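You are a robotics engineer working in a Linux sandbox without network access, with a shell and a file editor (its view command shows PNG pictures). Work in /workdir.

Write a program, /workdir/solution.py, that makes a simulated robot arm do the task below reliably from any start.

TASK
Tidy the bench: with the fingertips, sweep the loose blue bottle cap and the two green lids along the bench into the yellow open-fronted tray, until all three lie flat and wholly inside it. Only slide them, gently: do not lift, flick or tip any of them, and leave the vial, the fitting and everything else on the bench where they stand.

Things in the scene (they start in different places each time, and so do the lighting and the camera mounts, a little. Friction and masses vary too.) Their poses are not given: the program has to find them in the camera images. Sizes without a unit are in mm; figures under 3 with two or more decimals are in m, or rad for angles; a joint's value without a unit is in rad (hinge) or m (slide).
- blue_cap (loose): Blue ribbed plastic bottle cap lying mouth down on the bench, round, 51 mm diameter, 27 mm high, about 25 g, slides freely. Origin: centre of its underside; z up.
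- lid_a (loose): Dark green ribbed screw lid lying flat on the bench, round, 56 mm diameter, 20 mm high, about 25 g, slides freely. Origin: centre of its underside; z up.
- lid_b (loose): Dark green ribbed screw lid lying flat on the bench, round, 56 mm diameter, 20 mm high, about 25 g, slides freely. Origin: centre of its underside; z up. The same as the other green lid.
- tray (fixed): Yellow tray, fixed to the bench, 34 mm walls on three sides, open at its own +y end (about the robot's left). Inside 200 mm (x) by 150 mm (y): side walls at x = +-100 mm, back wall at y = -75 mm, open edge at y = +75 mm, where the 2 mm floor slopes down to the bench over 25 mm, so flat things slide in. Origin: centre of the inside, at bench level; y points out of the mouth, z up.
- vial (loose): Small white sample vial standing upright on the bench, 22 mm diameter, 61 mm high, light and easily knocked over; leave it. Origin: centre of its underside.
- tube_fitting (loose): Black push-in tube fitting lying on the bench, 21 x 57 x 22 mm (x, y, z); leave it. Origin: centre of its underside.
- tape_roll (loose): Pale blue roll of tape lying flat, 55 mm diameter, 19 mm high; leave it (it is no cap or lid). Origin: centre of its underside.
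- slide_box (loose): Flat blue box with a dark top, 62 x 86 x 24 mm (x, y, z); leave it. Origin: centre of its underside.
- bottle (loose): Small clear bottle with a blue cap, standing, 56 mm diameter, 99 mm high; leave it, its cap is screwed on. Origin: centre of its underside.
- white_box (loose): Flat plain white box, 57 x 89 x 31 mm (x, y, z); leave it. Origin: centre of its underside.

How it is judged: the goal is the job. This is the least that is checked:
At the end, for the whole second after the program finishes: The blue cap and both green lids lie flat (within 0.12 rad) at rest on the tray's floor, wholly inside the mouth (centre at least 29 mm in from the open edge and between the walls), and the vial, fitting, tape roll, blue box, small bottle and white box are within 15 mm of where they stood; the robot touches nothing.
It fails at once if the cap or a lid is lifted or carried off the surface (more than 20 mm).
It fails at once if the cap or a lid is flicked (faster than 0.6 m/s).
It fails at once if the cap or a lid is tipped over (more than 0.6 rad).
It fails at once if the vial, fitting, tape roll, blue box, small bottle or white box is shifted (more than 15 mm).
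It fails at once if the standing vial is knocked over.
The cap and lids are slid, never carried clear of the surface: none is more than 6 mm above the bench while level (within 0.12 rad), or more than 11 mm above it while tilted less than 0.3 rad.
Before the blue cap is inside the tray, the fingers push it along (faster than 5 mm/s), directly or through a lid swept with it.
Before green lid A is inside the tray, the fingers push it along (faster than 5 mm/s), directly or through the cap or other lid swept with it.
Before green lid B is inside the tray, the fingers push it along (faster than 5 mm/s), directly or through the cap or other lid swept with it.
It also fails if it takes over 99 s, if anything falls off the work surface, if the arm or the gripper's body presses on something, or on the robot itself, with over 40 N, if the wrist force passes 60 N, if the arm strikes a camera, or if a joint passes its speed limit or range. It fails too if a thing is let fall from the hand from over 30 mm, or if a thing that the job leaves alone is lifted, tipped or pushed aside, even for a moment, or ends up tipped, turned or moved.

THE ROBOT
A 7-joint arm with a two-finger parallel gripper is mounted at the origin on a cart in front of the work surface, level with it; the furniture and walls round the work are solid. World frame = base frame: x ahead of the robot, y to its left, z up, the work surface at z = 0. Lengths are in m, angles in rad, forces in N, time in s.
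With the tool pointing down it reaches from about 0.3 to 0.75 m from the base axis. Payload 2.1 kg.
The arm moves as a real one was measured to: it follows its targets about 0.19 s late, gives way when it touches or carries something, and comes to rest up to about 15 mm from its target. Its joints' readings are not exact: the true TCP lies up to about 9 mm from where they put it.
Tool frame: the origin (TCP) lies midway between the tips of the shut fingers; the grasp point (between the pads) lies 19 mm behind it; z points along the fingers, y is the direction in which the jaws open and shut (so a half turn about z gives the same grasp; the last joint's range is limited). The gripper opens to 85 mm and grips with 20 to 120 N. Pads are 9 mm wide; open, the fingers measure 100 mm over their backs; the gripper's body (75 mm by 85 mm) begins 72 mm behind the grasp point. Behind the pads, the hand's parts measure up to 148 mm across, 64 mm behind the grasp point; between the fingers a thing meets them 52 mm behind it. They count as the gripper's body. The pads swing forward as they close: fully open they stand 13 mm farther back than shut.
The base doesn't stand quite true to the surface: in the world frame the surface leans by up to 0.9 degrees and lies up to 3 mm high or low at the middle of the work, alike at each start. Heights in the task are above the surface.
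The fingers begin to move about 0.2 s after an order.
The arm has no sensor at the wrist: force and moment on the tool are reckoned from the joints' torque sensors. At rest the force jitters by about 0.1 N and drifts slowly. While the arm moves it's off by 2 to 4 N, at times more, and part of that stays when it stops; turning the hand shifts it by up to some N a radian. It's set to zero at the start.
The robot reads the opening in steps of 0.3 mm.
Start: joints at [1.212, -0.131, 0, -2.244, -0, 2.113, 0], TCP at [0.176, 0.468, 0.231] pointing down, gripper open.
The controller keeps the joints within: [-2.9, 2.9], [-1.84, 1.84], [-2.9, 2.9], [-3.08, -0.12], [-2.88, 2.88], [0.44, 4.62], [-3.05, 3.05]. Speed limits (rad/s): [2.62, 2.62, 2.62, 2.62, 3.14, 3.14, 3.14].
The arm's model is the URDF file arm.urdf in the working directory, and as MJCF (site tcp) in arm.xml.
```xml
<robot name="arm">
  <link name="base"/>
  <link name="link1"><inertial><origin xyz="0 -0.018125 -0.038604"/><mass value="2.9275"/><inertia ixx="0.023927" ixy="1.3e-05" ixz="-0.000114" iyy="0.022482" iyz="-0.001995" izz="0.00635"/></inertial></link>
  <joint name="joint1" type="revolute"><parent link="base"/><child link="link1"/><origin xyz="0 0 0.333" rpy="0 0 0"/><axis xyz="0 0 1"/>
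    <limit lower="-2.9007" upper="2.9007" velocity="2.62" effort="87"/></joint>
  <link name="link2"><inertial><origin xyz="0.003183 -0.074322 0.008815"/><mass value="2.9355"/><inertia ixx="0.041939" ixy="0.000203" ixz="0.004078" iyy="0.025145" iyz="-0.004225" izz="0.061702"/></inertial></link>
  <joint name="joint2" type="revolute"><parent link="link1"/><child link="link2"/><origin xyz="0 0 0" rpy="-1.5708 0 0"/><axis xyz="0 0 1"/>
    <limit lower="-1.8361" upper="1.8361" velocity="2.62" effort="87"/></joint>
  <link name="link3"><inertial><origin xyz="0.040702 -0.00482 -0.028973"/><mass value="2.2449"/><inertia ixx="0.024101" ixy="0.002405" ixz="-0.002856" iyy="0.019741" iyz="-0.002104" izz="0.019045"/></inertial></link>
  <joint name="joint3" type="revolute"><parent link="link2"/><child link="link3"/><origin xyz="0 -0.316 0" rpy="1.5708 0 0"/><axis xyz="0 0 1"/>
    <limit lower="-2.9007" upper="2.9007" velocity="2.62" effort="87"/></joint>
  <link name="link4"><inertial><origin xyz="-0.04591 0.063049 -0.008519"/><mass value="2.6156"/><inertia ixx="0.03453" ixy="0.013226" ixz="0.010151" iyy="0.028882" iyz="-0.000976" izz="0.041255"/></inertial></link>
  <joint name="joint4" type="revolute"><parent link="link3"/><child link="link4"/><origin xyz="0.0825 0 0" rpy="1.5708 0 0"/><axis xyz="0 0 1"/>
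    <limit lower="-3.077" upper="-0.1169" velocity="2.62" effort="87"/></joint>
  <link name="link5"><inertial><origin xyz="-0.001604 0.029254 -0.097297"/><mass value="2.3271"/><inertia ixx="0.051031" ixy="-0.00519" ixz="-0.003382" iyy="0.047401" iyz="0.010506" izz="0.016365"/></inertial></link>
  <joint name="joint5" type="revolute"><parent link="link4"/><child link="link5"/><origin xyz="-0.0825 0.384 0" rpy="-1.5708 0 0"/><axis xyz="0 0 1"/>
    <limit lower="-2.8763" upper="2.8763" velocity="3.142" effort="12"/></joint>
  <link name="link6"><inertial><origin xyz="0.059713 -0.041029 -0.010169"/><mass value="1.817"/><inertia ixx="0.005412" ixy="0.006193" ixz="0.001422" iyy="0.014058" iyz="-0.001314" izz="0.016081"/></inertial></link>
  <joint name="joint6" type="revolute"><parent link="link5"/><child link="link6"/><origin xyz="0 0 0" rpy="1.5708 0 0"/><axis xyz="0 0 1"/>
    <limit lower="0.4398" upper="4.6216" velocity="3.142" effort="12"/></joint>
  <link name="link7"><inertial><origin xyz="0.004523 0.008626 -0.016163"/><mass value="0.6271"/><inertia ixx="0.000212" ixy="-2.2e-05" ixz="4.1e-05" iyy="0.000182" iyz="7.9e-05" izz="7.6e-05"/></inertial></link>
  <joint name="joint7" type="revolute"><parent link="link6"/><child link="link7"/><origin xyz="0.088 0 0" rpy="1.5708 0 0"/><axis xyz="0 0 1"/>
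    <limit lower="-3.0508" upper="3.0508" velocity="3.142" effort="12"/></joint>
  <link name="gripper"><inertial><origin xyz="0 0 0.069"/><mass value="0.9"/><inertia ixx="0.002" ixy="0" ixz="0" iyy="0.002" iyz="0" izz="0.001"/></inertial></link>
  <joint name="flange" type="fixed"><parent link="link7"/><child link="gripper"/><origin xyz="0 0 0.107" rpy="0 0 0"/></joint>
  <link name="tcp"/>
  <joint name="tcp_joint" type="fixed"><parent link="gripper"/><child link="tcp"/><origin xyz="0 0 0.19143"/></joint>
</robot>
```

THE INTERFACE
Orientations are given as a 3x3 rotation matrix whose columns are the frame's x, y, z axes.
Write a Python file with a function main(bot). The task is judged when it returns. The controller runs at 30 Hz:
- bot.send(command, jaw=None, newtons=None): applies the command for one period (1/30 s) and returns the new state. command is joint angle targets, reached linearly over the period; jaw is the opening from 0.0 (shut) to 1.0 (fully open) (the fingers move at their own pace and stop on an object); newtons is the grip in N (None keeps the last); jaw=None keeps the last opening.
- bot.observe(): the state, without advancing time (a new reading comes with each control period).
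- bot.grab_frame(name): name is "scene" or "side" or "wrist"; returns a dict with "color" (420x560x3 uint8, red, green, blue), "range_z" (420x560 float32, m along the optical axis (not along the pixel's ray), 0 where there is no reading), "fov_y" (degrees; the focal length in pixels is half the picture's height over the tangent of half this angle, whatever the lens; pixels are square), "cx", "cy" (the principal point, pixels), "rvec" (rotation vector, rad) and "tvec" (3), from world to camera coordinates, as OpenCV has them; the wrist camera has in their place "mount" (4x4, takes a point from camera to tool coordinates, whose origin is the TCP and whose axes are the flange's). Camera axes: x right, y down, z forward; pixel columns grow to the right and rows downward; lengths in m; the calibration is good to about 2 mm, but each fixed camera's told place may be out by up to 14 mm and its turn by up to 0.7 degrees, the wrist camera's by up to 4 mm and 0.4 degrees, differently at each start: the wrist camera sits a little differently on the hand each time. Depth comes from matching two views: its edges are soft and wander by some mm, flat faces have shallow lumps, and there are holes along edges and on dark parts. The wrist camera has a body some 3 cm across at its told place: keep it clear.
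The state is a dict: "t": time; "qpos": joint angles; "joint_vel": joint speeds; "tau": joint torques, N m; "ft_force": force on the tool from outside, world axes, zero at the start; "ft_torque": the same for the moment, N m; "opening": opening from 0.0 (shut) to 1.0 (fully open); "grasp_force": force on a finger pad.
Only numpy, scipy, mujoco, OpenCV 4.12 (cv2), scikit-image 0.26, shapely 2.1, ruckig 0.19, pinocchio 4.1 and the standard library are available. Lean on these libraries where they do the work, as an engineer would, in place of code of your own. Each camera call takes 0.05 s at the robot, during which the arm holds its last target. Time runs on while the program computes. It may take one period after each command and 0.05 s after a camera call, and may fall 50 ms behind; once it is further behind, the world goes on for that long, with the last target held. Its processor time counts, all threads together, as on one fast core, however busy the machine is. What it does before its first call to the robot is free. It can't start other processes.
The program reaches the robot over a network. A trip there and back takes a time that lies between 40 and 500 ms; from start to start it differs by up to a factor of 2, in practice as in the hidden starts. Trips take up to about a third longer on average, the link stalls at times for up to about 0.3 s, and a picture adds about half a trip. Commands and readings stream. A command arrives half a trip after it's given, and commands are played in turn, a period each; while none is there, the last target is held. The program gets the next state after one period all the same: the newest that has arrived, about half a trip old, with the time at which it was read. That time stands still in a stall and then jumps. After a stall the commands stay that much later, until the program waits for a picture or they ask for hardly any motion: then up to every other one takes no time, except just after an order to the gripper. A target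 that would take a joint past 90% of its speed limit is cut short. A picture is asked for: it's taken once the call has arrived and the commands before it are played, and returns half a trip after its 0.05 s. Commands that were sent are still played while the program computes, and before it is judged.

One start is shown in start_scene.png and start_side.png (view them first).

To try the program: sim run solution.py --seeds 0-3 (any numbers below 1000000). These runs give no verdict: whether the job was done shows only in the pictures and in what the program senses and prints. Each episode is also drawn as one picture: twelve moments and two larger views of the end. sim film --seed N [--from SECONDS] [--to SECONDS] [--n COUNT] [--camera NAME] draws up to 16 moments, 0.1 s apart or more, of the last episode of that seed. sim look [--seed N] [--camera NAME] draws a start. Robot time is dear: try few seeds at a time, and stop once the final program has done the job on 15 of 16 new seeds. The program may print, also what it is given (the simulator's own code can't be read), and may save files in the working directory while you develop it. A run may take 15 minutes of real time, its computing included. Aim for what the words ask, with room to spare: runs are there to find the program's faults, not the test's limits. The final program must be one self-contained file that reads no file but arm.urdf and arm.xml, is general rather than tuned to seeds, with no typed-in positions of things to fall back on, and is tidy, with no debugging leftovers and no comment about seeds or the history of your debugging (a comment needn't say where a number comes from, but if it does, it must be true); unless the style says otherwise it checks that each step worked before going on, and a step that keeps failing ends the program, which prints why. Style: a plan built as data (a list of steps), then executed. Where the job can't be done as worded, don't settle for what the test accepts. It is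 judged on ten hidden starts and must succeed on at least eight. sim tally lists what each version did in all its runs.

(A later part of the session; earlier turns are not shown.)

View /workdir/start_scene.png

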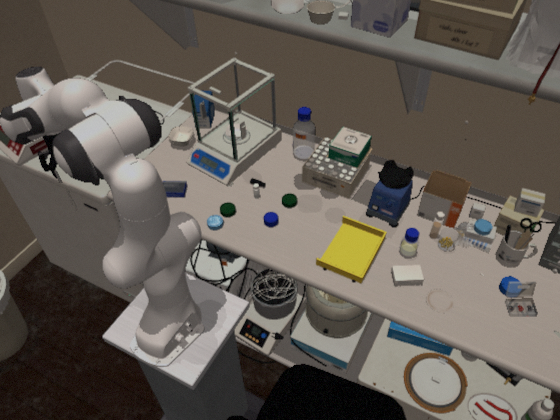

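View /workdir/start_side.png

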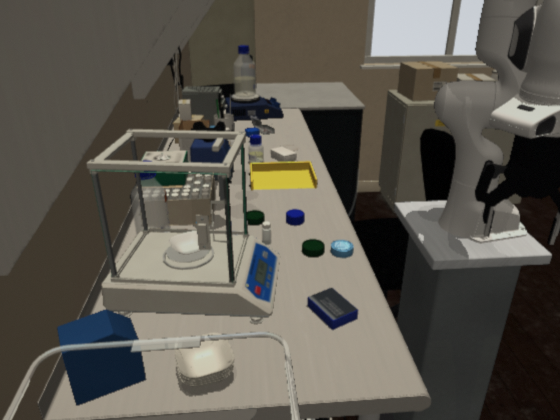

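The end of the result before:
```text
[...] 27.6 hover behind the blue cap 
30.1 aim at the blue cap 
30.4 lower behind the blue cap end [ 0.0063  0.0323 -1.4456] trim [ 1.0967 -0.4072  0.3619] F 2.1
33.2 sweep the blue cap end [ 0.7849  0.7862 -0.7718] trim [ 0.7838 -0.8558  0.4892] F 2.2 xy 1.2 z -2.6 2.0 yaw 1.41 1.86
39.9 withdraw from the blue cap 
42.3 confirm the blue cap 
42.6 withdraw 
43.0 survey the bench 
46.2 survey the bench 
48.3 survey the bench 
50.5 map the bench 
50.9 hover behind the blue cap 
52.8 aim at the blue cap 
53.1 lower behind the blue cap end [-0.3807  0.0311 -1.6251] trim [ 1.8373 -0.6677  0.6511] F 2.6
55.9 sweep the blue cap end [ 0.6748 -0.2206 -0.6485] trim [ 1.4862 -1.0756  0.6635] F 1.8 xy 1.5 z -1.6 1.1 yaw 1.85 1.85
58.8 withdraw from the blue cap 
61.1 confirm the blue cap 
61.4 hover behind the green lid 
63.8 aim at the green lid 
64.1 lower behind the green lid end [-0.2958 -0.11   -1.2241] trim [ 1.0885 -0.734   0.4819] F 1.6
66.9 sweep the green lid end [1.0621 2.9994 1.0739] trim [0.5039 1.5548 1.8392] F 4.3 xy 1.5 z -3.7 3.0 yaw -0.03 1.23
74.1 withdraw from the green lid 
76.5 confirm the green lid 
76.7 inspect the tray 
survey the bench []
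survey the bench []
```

```bash
cd /workdir; sim run solution.py --seeds 100-107
```

```text
seed 100: ran (63.63 s, 2.17 s of it while the program computed)
  peaks (forces smoothed over 0.04 s; joint_speed as a share of its limit): {'wrist_N': 5.81, 'joint_speed': 0.51}
  printed:
    blue cap: 59 mm in from the open edge, tilt 0.00 rad
    green lid: 59 mm in from the open edge, tilt 0.00 rad
    green lid: 102 mm in from the open edge, tilt 0.00 rad
    Done: the cap and both lids lie in the tray.
seed 101: ran (62.88 s, 1.84 s of it while the program computed)
  peaks (forces smoothed over 0.04 s; joint_speed as a share of its limit): {'wrist_N': 4.38, 'joint_speed': 0.59}
  printed:
    blue cap: 59 mm in from the open edge, tilt 0.00 rad
    green lid: 58 mm in from the open edge, tilt 0.00 rad
    green lid: 100 mm in from the open edge, tilt 0.01 rad
    Done: the cap and both lids lie in the tray.
seed 102: ran (62.56 s, 2.0 s of it while the program computed)
  peaks (forces smoothed over 0.04 s; joint_speed as a share of its limit): {'wrist_N': 4.63, 'joint_speed': 0.56}
  printed:
    blue cap: 64 mm in from the open edge, tilt 0.00 rad
    green lid: 105 mm in from the open edge, tilt 0.00 rad
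    green lid: 61 mm in from the open edge, tilt 0.01 rad
    Done: the cap and both lids lie in the tray.
seed 103: ran (65.26 s, 1.76 s of it while the program computed)
  peaks (forces smoothed over 0.04 s; joint_speed as a share of its limit): {'wrist_N': 6.08, 'joint_speed': 0.52}
  printed:
    blue cap: 103 mm in from the open edge, tilt 0.01 rad
    green lid: 59 mm in from the open edge, tilt 0.01 rad
    green lid: 60 mm in from the open edge, tilt 0.00 rad
    Done: the cap and both lids lie in the tray.
seed 104: ran (60.58 s, 1.13 s of it while the program computed)
  peaks (forces smoothed over 0.04 s; joint_speed as a share of its limit): {'wrist_N': 4.51, 'joint_speed': 0.34}
  printed:
    blue cap: 103 mm in from the open edge, tilt 0.00 rad
    green lid: 60 mm in from the open edge, tilt 0.00 rad
    green lid: 60 mm in from the open edge, tilt 0.01 rad
    Done: the cap and both lids lie in the tray.
seed 105: ran (59.78 s, 1.0 s of it while the program computed)
  peaks (forces smoothed over 0.04 s; joint_speed as a share of its limit): {'wrist_N': 4.33, 'joint_speed': 0.61}
  printed:
    blue cap: 61 mm in from the open edge, tilt 0.00 rad
    green lid: 61 mm in from the open edge, tilt 0.00 rad
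    green lid: 104 mm in from the open edge, tilt 0.00 rad
    Done: the cap and both lids lie in the tray.
seed 106: ran (61.34 s, 0.9 s of it while the program computed)
  peaks (forces smoothed over 0.04 s; joint_speed as a share of its limit): {'wrist_N': 6.49, 'joint_speed': 0.31}
  printed:
    blue cap: 106 mm in from the open edge, tilt 0.01 rad
    green lid: 61 mm in from the open edge, tilt 0.01 rad
    green lid: 64 mm in from the open edge, tilt 0.00 rad
    Done: the cap and both lids lie in the tray.
seed 107: ran (60.58 s, 0.88 s of it while the program computed)
  peaks (forces smoothed over 0.04 s; joint_speed as a share of its limit): {'wrist_N': 4.41, 'joint_speed': 0.51}
  printed:
    blue cap: 106 mm in from the open edge, tilt 0.01 rad
    green lid: 61 mm in from the open edge, tilt 0.00 rad
    green lid: 61 mm in from the open edge, tilt 0.00 rad
    Done: the cap and both lids lie in the tray.
seed 100 drawn, picture: /workdir/pics/film_17_100.png
seed 101 drawn, picture: /workdir/pics/film_17_101.png
seed 102 drawn, picture: /workdir/pics/film_17_102.png
seed 103 drawn, picture: /workdir/pics/film_17_103.png
seed 104 drawn, picture: /workdir/pics/film_17_104.png
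seed 105 drawn, picture: /workdir/pics/film_17_105.png
seed 106 drawn, picture: /workdir/pics/film_17_106.png
seed 107 drawn, picture: /workdir/pics/film_17_107.png
8 run
```

```bash
cd /workdir; sim film --seed 100 --n 2 --camera scene; sim film --seed 100 --n 2 --camera side; ls -t pics | head -3; python -c "
import cv2,glob
for f in glob.glob('pics/part*'):print(f,cv2.imread(f).shape)"
```

```text
picture: /workdir/pics/part_1_100.png
picture: /workdir/pics/part_2_100.png
part_2_100.png
part_1_100.png
film_17_107.png
pics/part_0_6.png (675, 1200, 3)
pics/part_2_100.png (450, 1200, 3)
pics/part_1_100.png (450, 1200, 3)
```

```bash
cd /workdir; cat > dev/cmp.py <<'E'
import sys,subprocess,cv2,numpy as np
o=[]
for s in range(int(sys.argv[1]),int(sys.argv[2])+1):
    col=[]
    for cam,(y0,y1,x0,x1) in(('scene',(150,330,150,480)),('side',(130,370,170,500))):
        f=subprocess.run(f'sim film --seed {s} --n 2 --camera {cam}',shell=True,capture_output=True,text=True).stdout.split()[-1];im=cv2.imread(f);a,b=im[y0:y1,x0:x1],im[y0:y1,600+x0:600+x1]
        col.append(np.hstack([a,b,cv2.convertScaleAbs(cv2.absdiff(a,b),alpha=4)]))
    c=np.vstack(col);cv2.putText(c,str(s),(5,20),0,.7,(0,255,255),2);o.append(c)
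cv2.imwrite('m.png',np.vstack([np.hstack(o[i:i+2]) for i in range(0,len(o),2)]))
E
python dev/cmp.py 100 107
```

View /workdir/m.png

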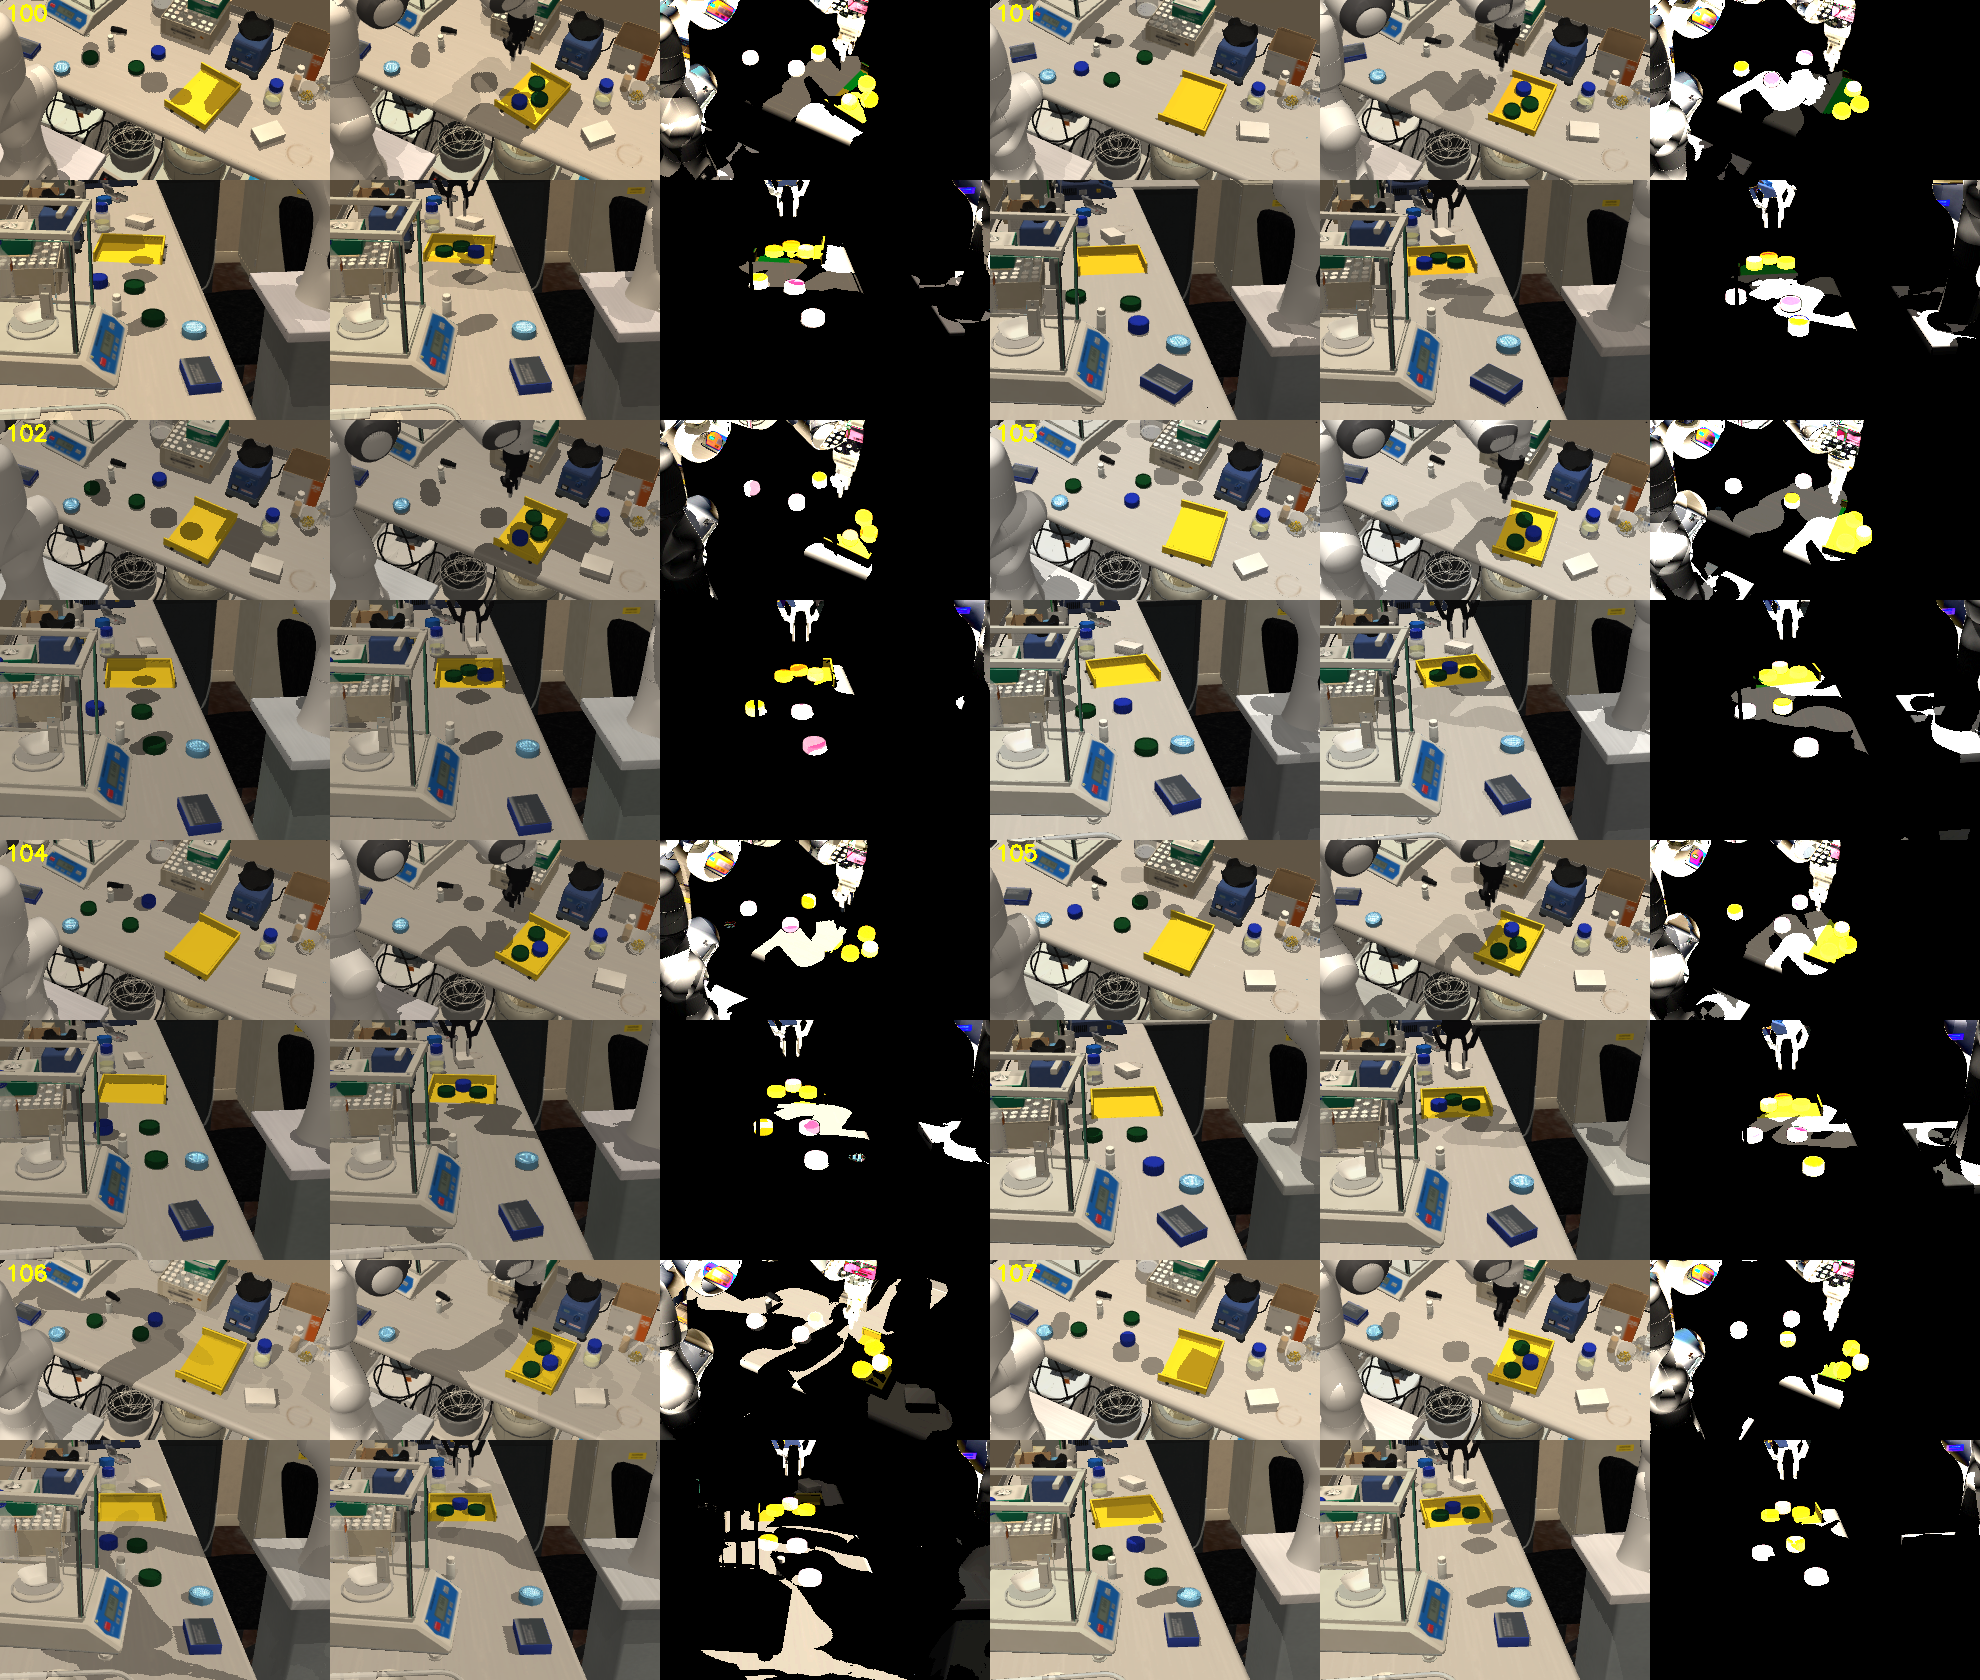

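```bash
cd /workdir; cat > dev/when.py <<'E'
import subprocess,cv2,numpy as np
def pair(s,t0,t1):
    f=subprocess.run(f'sim film --seed {s} --n 2 --from {t0} --to {t1} --camera side',shell=True,capture_output=True,text=True).stdout.split()[-1];im=cv2.imread(f);return im[:,:600],im[:,600:]
o=[]
for t0,t1 in[(0,1),(1,6),(6,24),(24,60)]:
    a,b=[i[245:295,340:395] for i in pair(104,t0,t1)];d=cv2.absdiff(a,b);print(t0,t1,(d.max(2)>10).sum());o.append(np.vstack([a,b,cv2.convertScaleAbs(d,alpha=4)]))
cv2.imwrite('m.png',cv2.resize(np.hstack(o),None,fx=5,fy=5,interpolation=0))
E
python dev/when.py
```

View /workdir/m.png

```text
0 1 0
1 6 87
6 24 87
24 60 163
```

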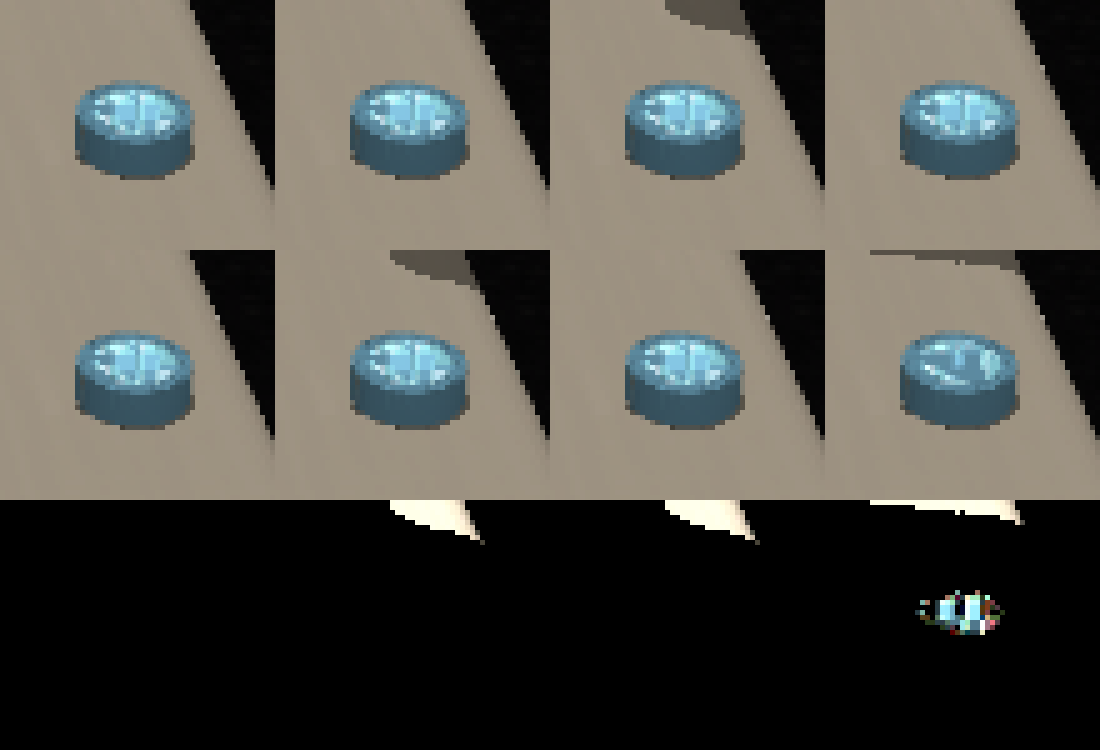

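```bash
cd /workdir; cat > dev/when2.py <<'E'
exec(open('dev/when.py').read().split('o=[]')[0])
for t in range(24,60,4):
    a,b=[i[262:273,358:376] for i in pair(104,t,t+4)];print(t,t+4,(cv2.absdiff(a,b).max(2)>10).sum())
E
python dev/when2.py; sim run solution.py --seeds 108-115; python dev/cmp.py 108 115; sim tally
```

View /workdir/m.png

```text
24 28 0
28 32 180
32 36 180
36 40 96
40 44 107
44 48 81
48 52 192
52 56 8
56 60 0
seed 108: ran (57.88 s, 1.17 s of it while the program computed)
  peaks (forces smoothed over 0.04 s; joint_speed as a share of its limit): {'wrist_N': 3.65, 'joint_speed': 0.31}
  printed:
    blue cap: 61 mm in from the open edge, tilt 0.00 rad
    green lid: 102 mm in from the open edge, tilt 0.00 rad
    green lid: 60 mm in from the open edge, tilt 0.00 rad
    Done: the cap and both lids lie in the tray.
seed 109: ran (58.51 s, 0.89 s of it while the program computed)
  peaks (forces smoothed over 0.04 s; joint_speed as a share of its limit): {'wrist_N': 5.71, 'joint_speed': 0.31}
  printed:
    blue cap: 65 mm in from the open edge, tilt 0.00 rad
    green lid: 65 mm in from the open edge, tilt 0.00 rad
    green lid: 104 mm in from the open edge, tilt 0.00 rad
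    Done: the cap and both lids lie in the tray.
seed 110: ran (60.2 s, 1.32 s of it while the program computed)
  peaks (forces smoothed over 0.04 s; joint_speed as a share of its limit): {'wrist_N': 4.37, 'joint_speed': 0.4}
  printed:
    blue cap: 61 mm in from the open edge, tilt 0.01 rad
    green lid: 58 mm in from the open edge, tilt 0.01 rad
    green lid: 103 mm in from the open edge, tilt 0.00 rad
    Done: the cap and both lids lie in the tray.
seed 111: ran (61.72 s, 0.9 s of it while the program computed)
  peaks (forces smoothed over 0.04 s; joint_speed as a share of its limit): {'wrist_N': 5.84, 'joint_speed': 0.57}
  printed:
    blue cap: 60 mm in from the open edge, tilt 0.00 rad
    green lid: 59 mm in from the open edge, tilt 0.00 rad
    green lid: 103 mm in from the open edge, tilt 0.01 rad
    Done: the cap and both lids lie in the tray.
seed 112: ran (59.38 s, 0.89 s of it while the program computed)
  peaks (forces smoothed over 0.04 s; joint_speed as a share of its limit): {'wrist_N': 4.51, 'joint_speed': 0.31}
  printed:
    blue cap: 61 mm in from the open edge, tilt 0.00 rad
    green lid: 62 mm in from the open edge, tilt 0.01 rad
    green lid: 105 mm in from the open edge, tilt 0.00 rad
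    Done: the cap and both lids lie in the tray.
seed 113: ran (59.61 s, 1.18 s of it while the program computed)
  peaks (forces smoothed over 0.04 s; joint_speed as a share of its limit): {'wrist_N': 3.51, 'joint_speed': 0.33}
  printed:
    blue cap: 66 mm in from the open edge, tilt 0.00 rad
    green lid: 64 mm in from the open edge, tilt 0.00 rad
    green lid: 107 mm in from the open edge, tilt 0.00 rad
    Done: the cap and both lids lie in the tray.
seed 114: ran (61.3 s, 1.25 s of it while the program computed)
  peaks (forces smoothed over 0.04 s; joint_speed as a share of its limit): {'wrist_N': 4.39, 'joint_speed': 0.59}
  printed:
    blue cap: 61 mm in from the open edge, tilt 0.01 rad
    green lid: 60 mm in from the open edge, tilt 0.00 rad
    green lid: 103 mm in from the open edge, tilt 0.00 rad
    Done: the cap and both lids lie in the tray.
seed 115: ran (58.12 s, 0.92 s of it while the program computed)
  peaks (forces smoothed over 0.04 s; joint_speed as a share of its limit): {'wrist_N': 5.46, 'joint_speed': 0.52}
  printed:
    blue cap: 66 mm in from the open edge, tilt 0.01 rad
    green lid: 65 mm in from the open edge, tilt 0.01 rad
    green lid: 109 mm in from the open edge, tilt 0.01 rad
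    Done: the cap and both lids lie in the tray.
seed 108 drawn, picture: /workdir/pics/film_25_108.png
seed 109 drawn, picture: /workdir/pics/film_25_109.png
seed 110 drawn, picture: /workdir/pics/film_25_110.png
seed 111 drawn, picture: /workdir/pics/film_25_111.png
seed 112 drawn, picture: /workdir/pics/film_25_112.png
seed 113 drawn, picture: /workdir/pics/film_25_113.png
seed 114 drawn, picture: /workdir/pics/film_25_114.png
seed 115 drawn, picture: /workdir/pics/film_25_115.png
8 run
version 1, dev/probe0.py: 1 runs, on seeds 0; peak wrist force 0 N, highest fall 0 mm, largest shift of a thing to be left alone 0 mm
version 2, dev/probe1.py: 1 runs, on seeds 1; peak wrist force 8 N, highest fall 0 mm, largest shift of a thing to be left alone 0 mm
version 3, dev/logged.py: 2 runs, on seeds 1-2; peak wrist force 8 N, highest fall 0 mm, largest shift of a thing to be left alone 0 mm
version 4, dev/logged.py: 4 runs, on seeds 1,3-4,6; peak wrist force 7 N, highest fall 0 mm, largest shift of a thing to be left alone 0 mm
version 5, dev/faulty.py: 1 runs, on seeds 7; peak wrist force 8 N, highest fall 0 mm, largest shift of a thing to be left alone 0 mm
version 6, solution.py as it stands: 16 runs, on seeds 100-115; peak wrist force 6 N, highest fall 0 mm, largest shift of a thing to be left alone 0 mm
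```

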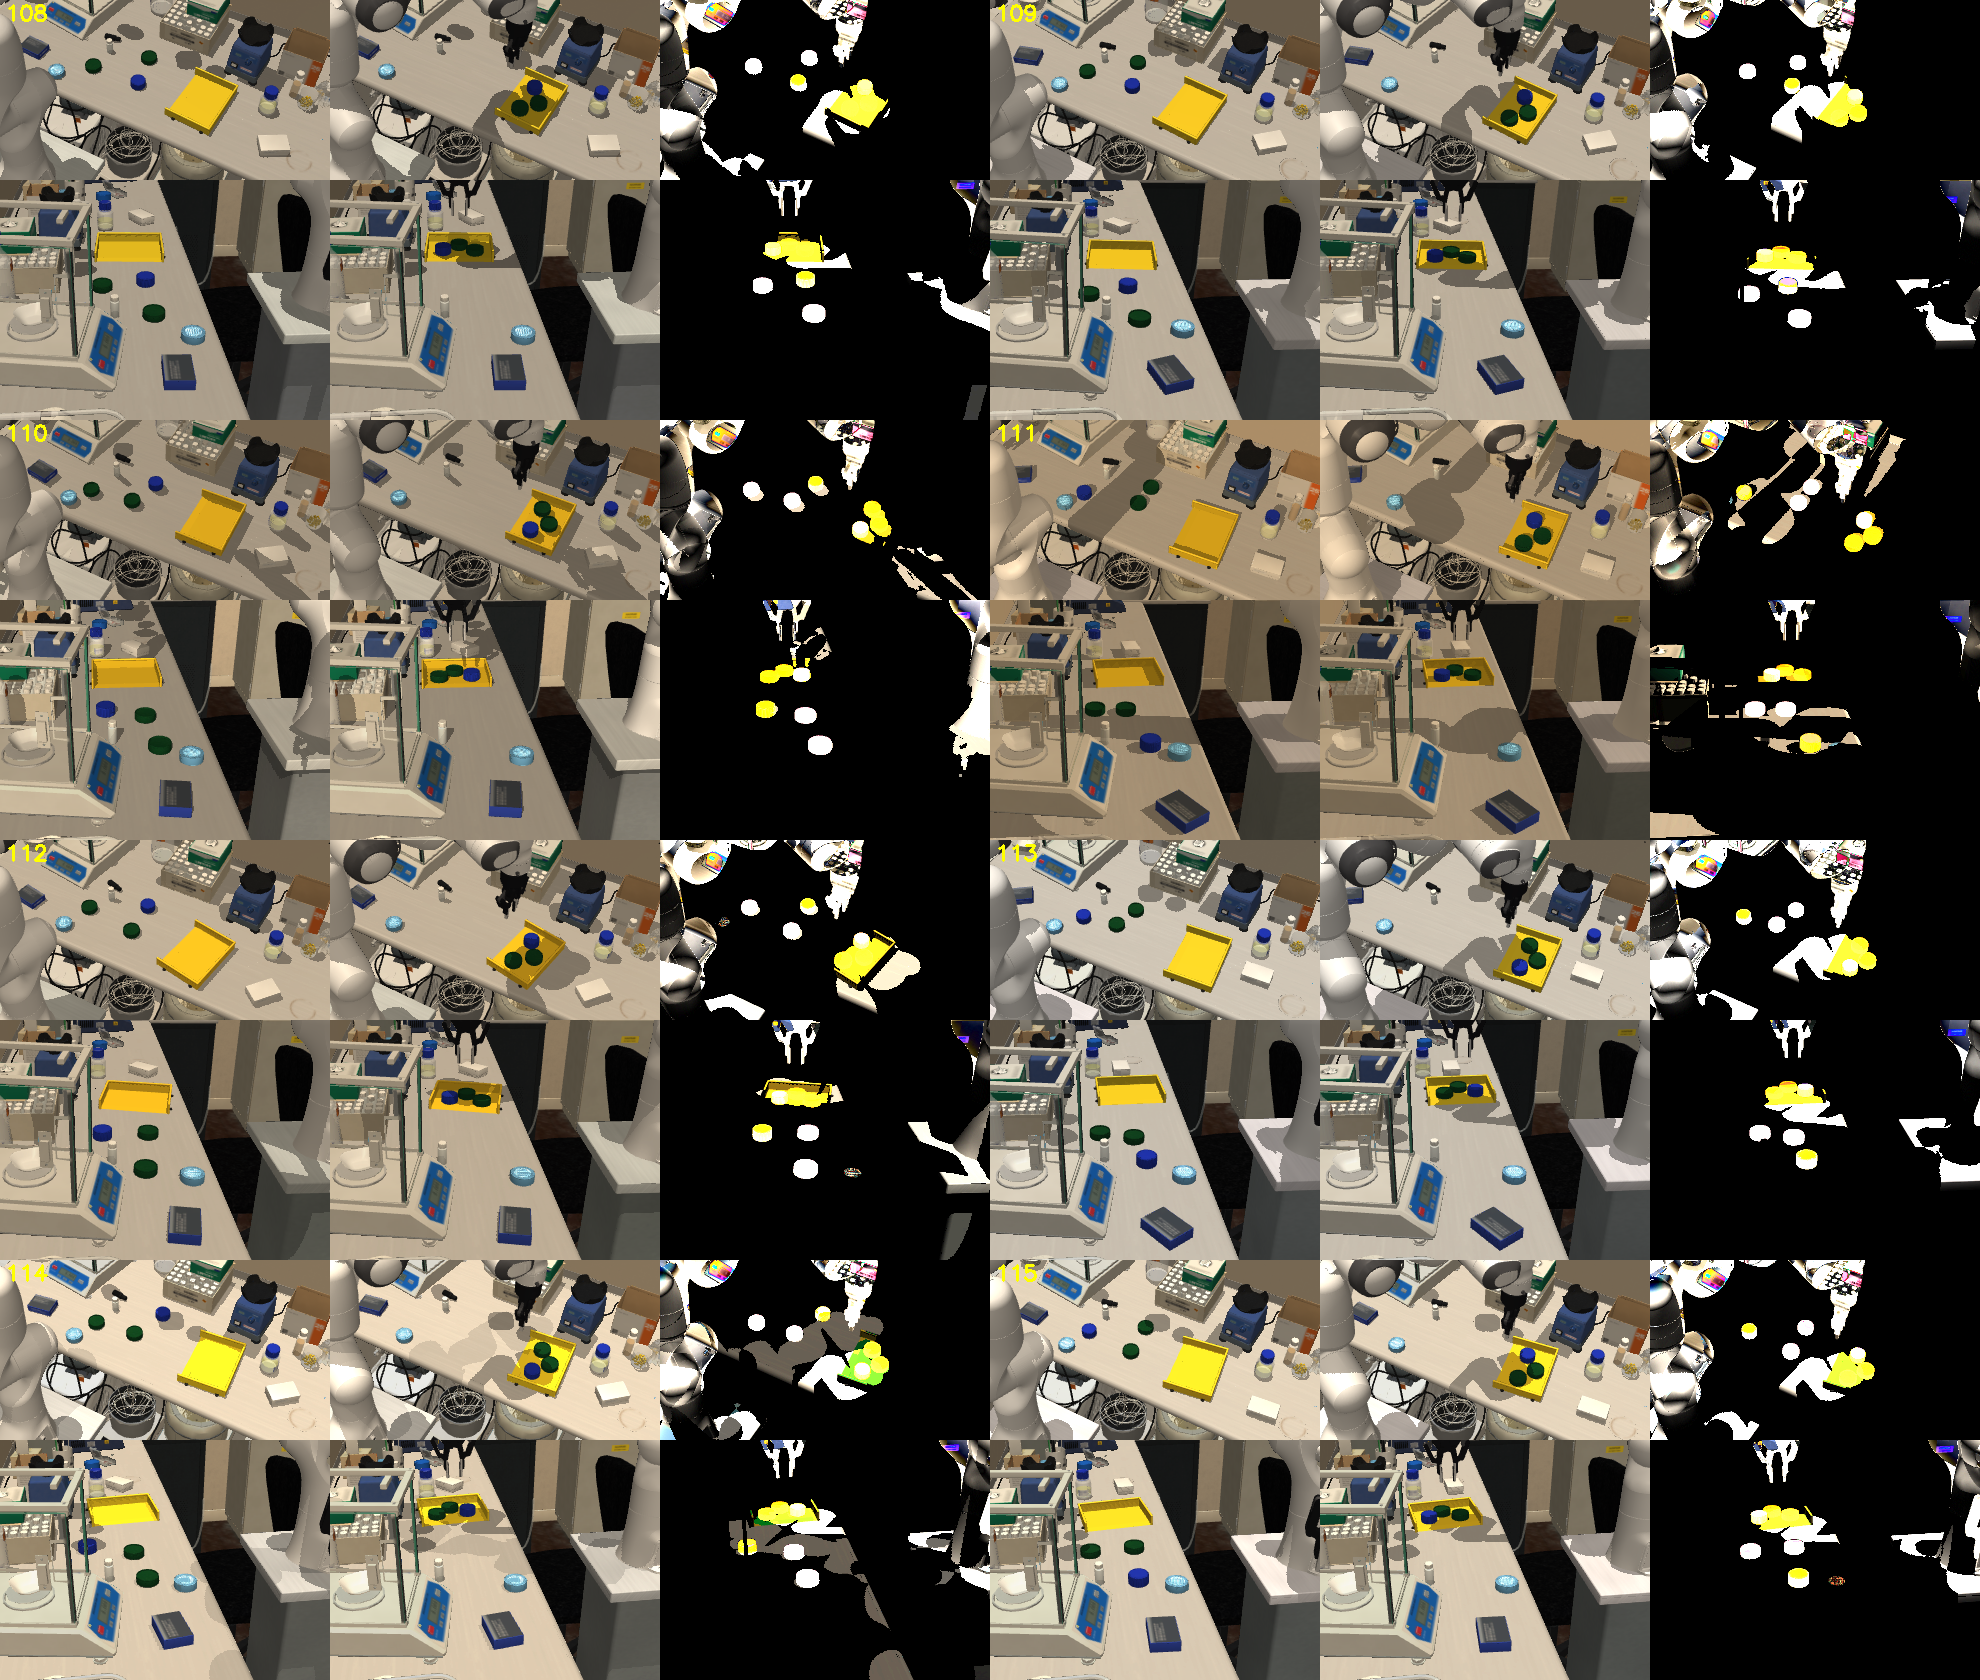

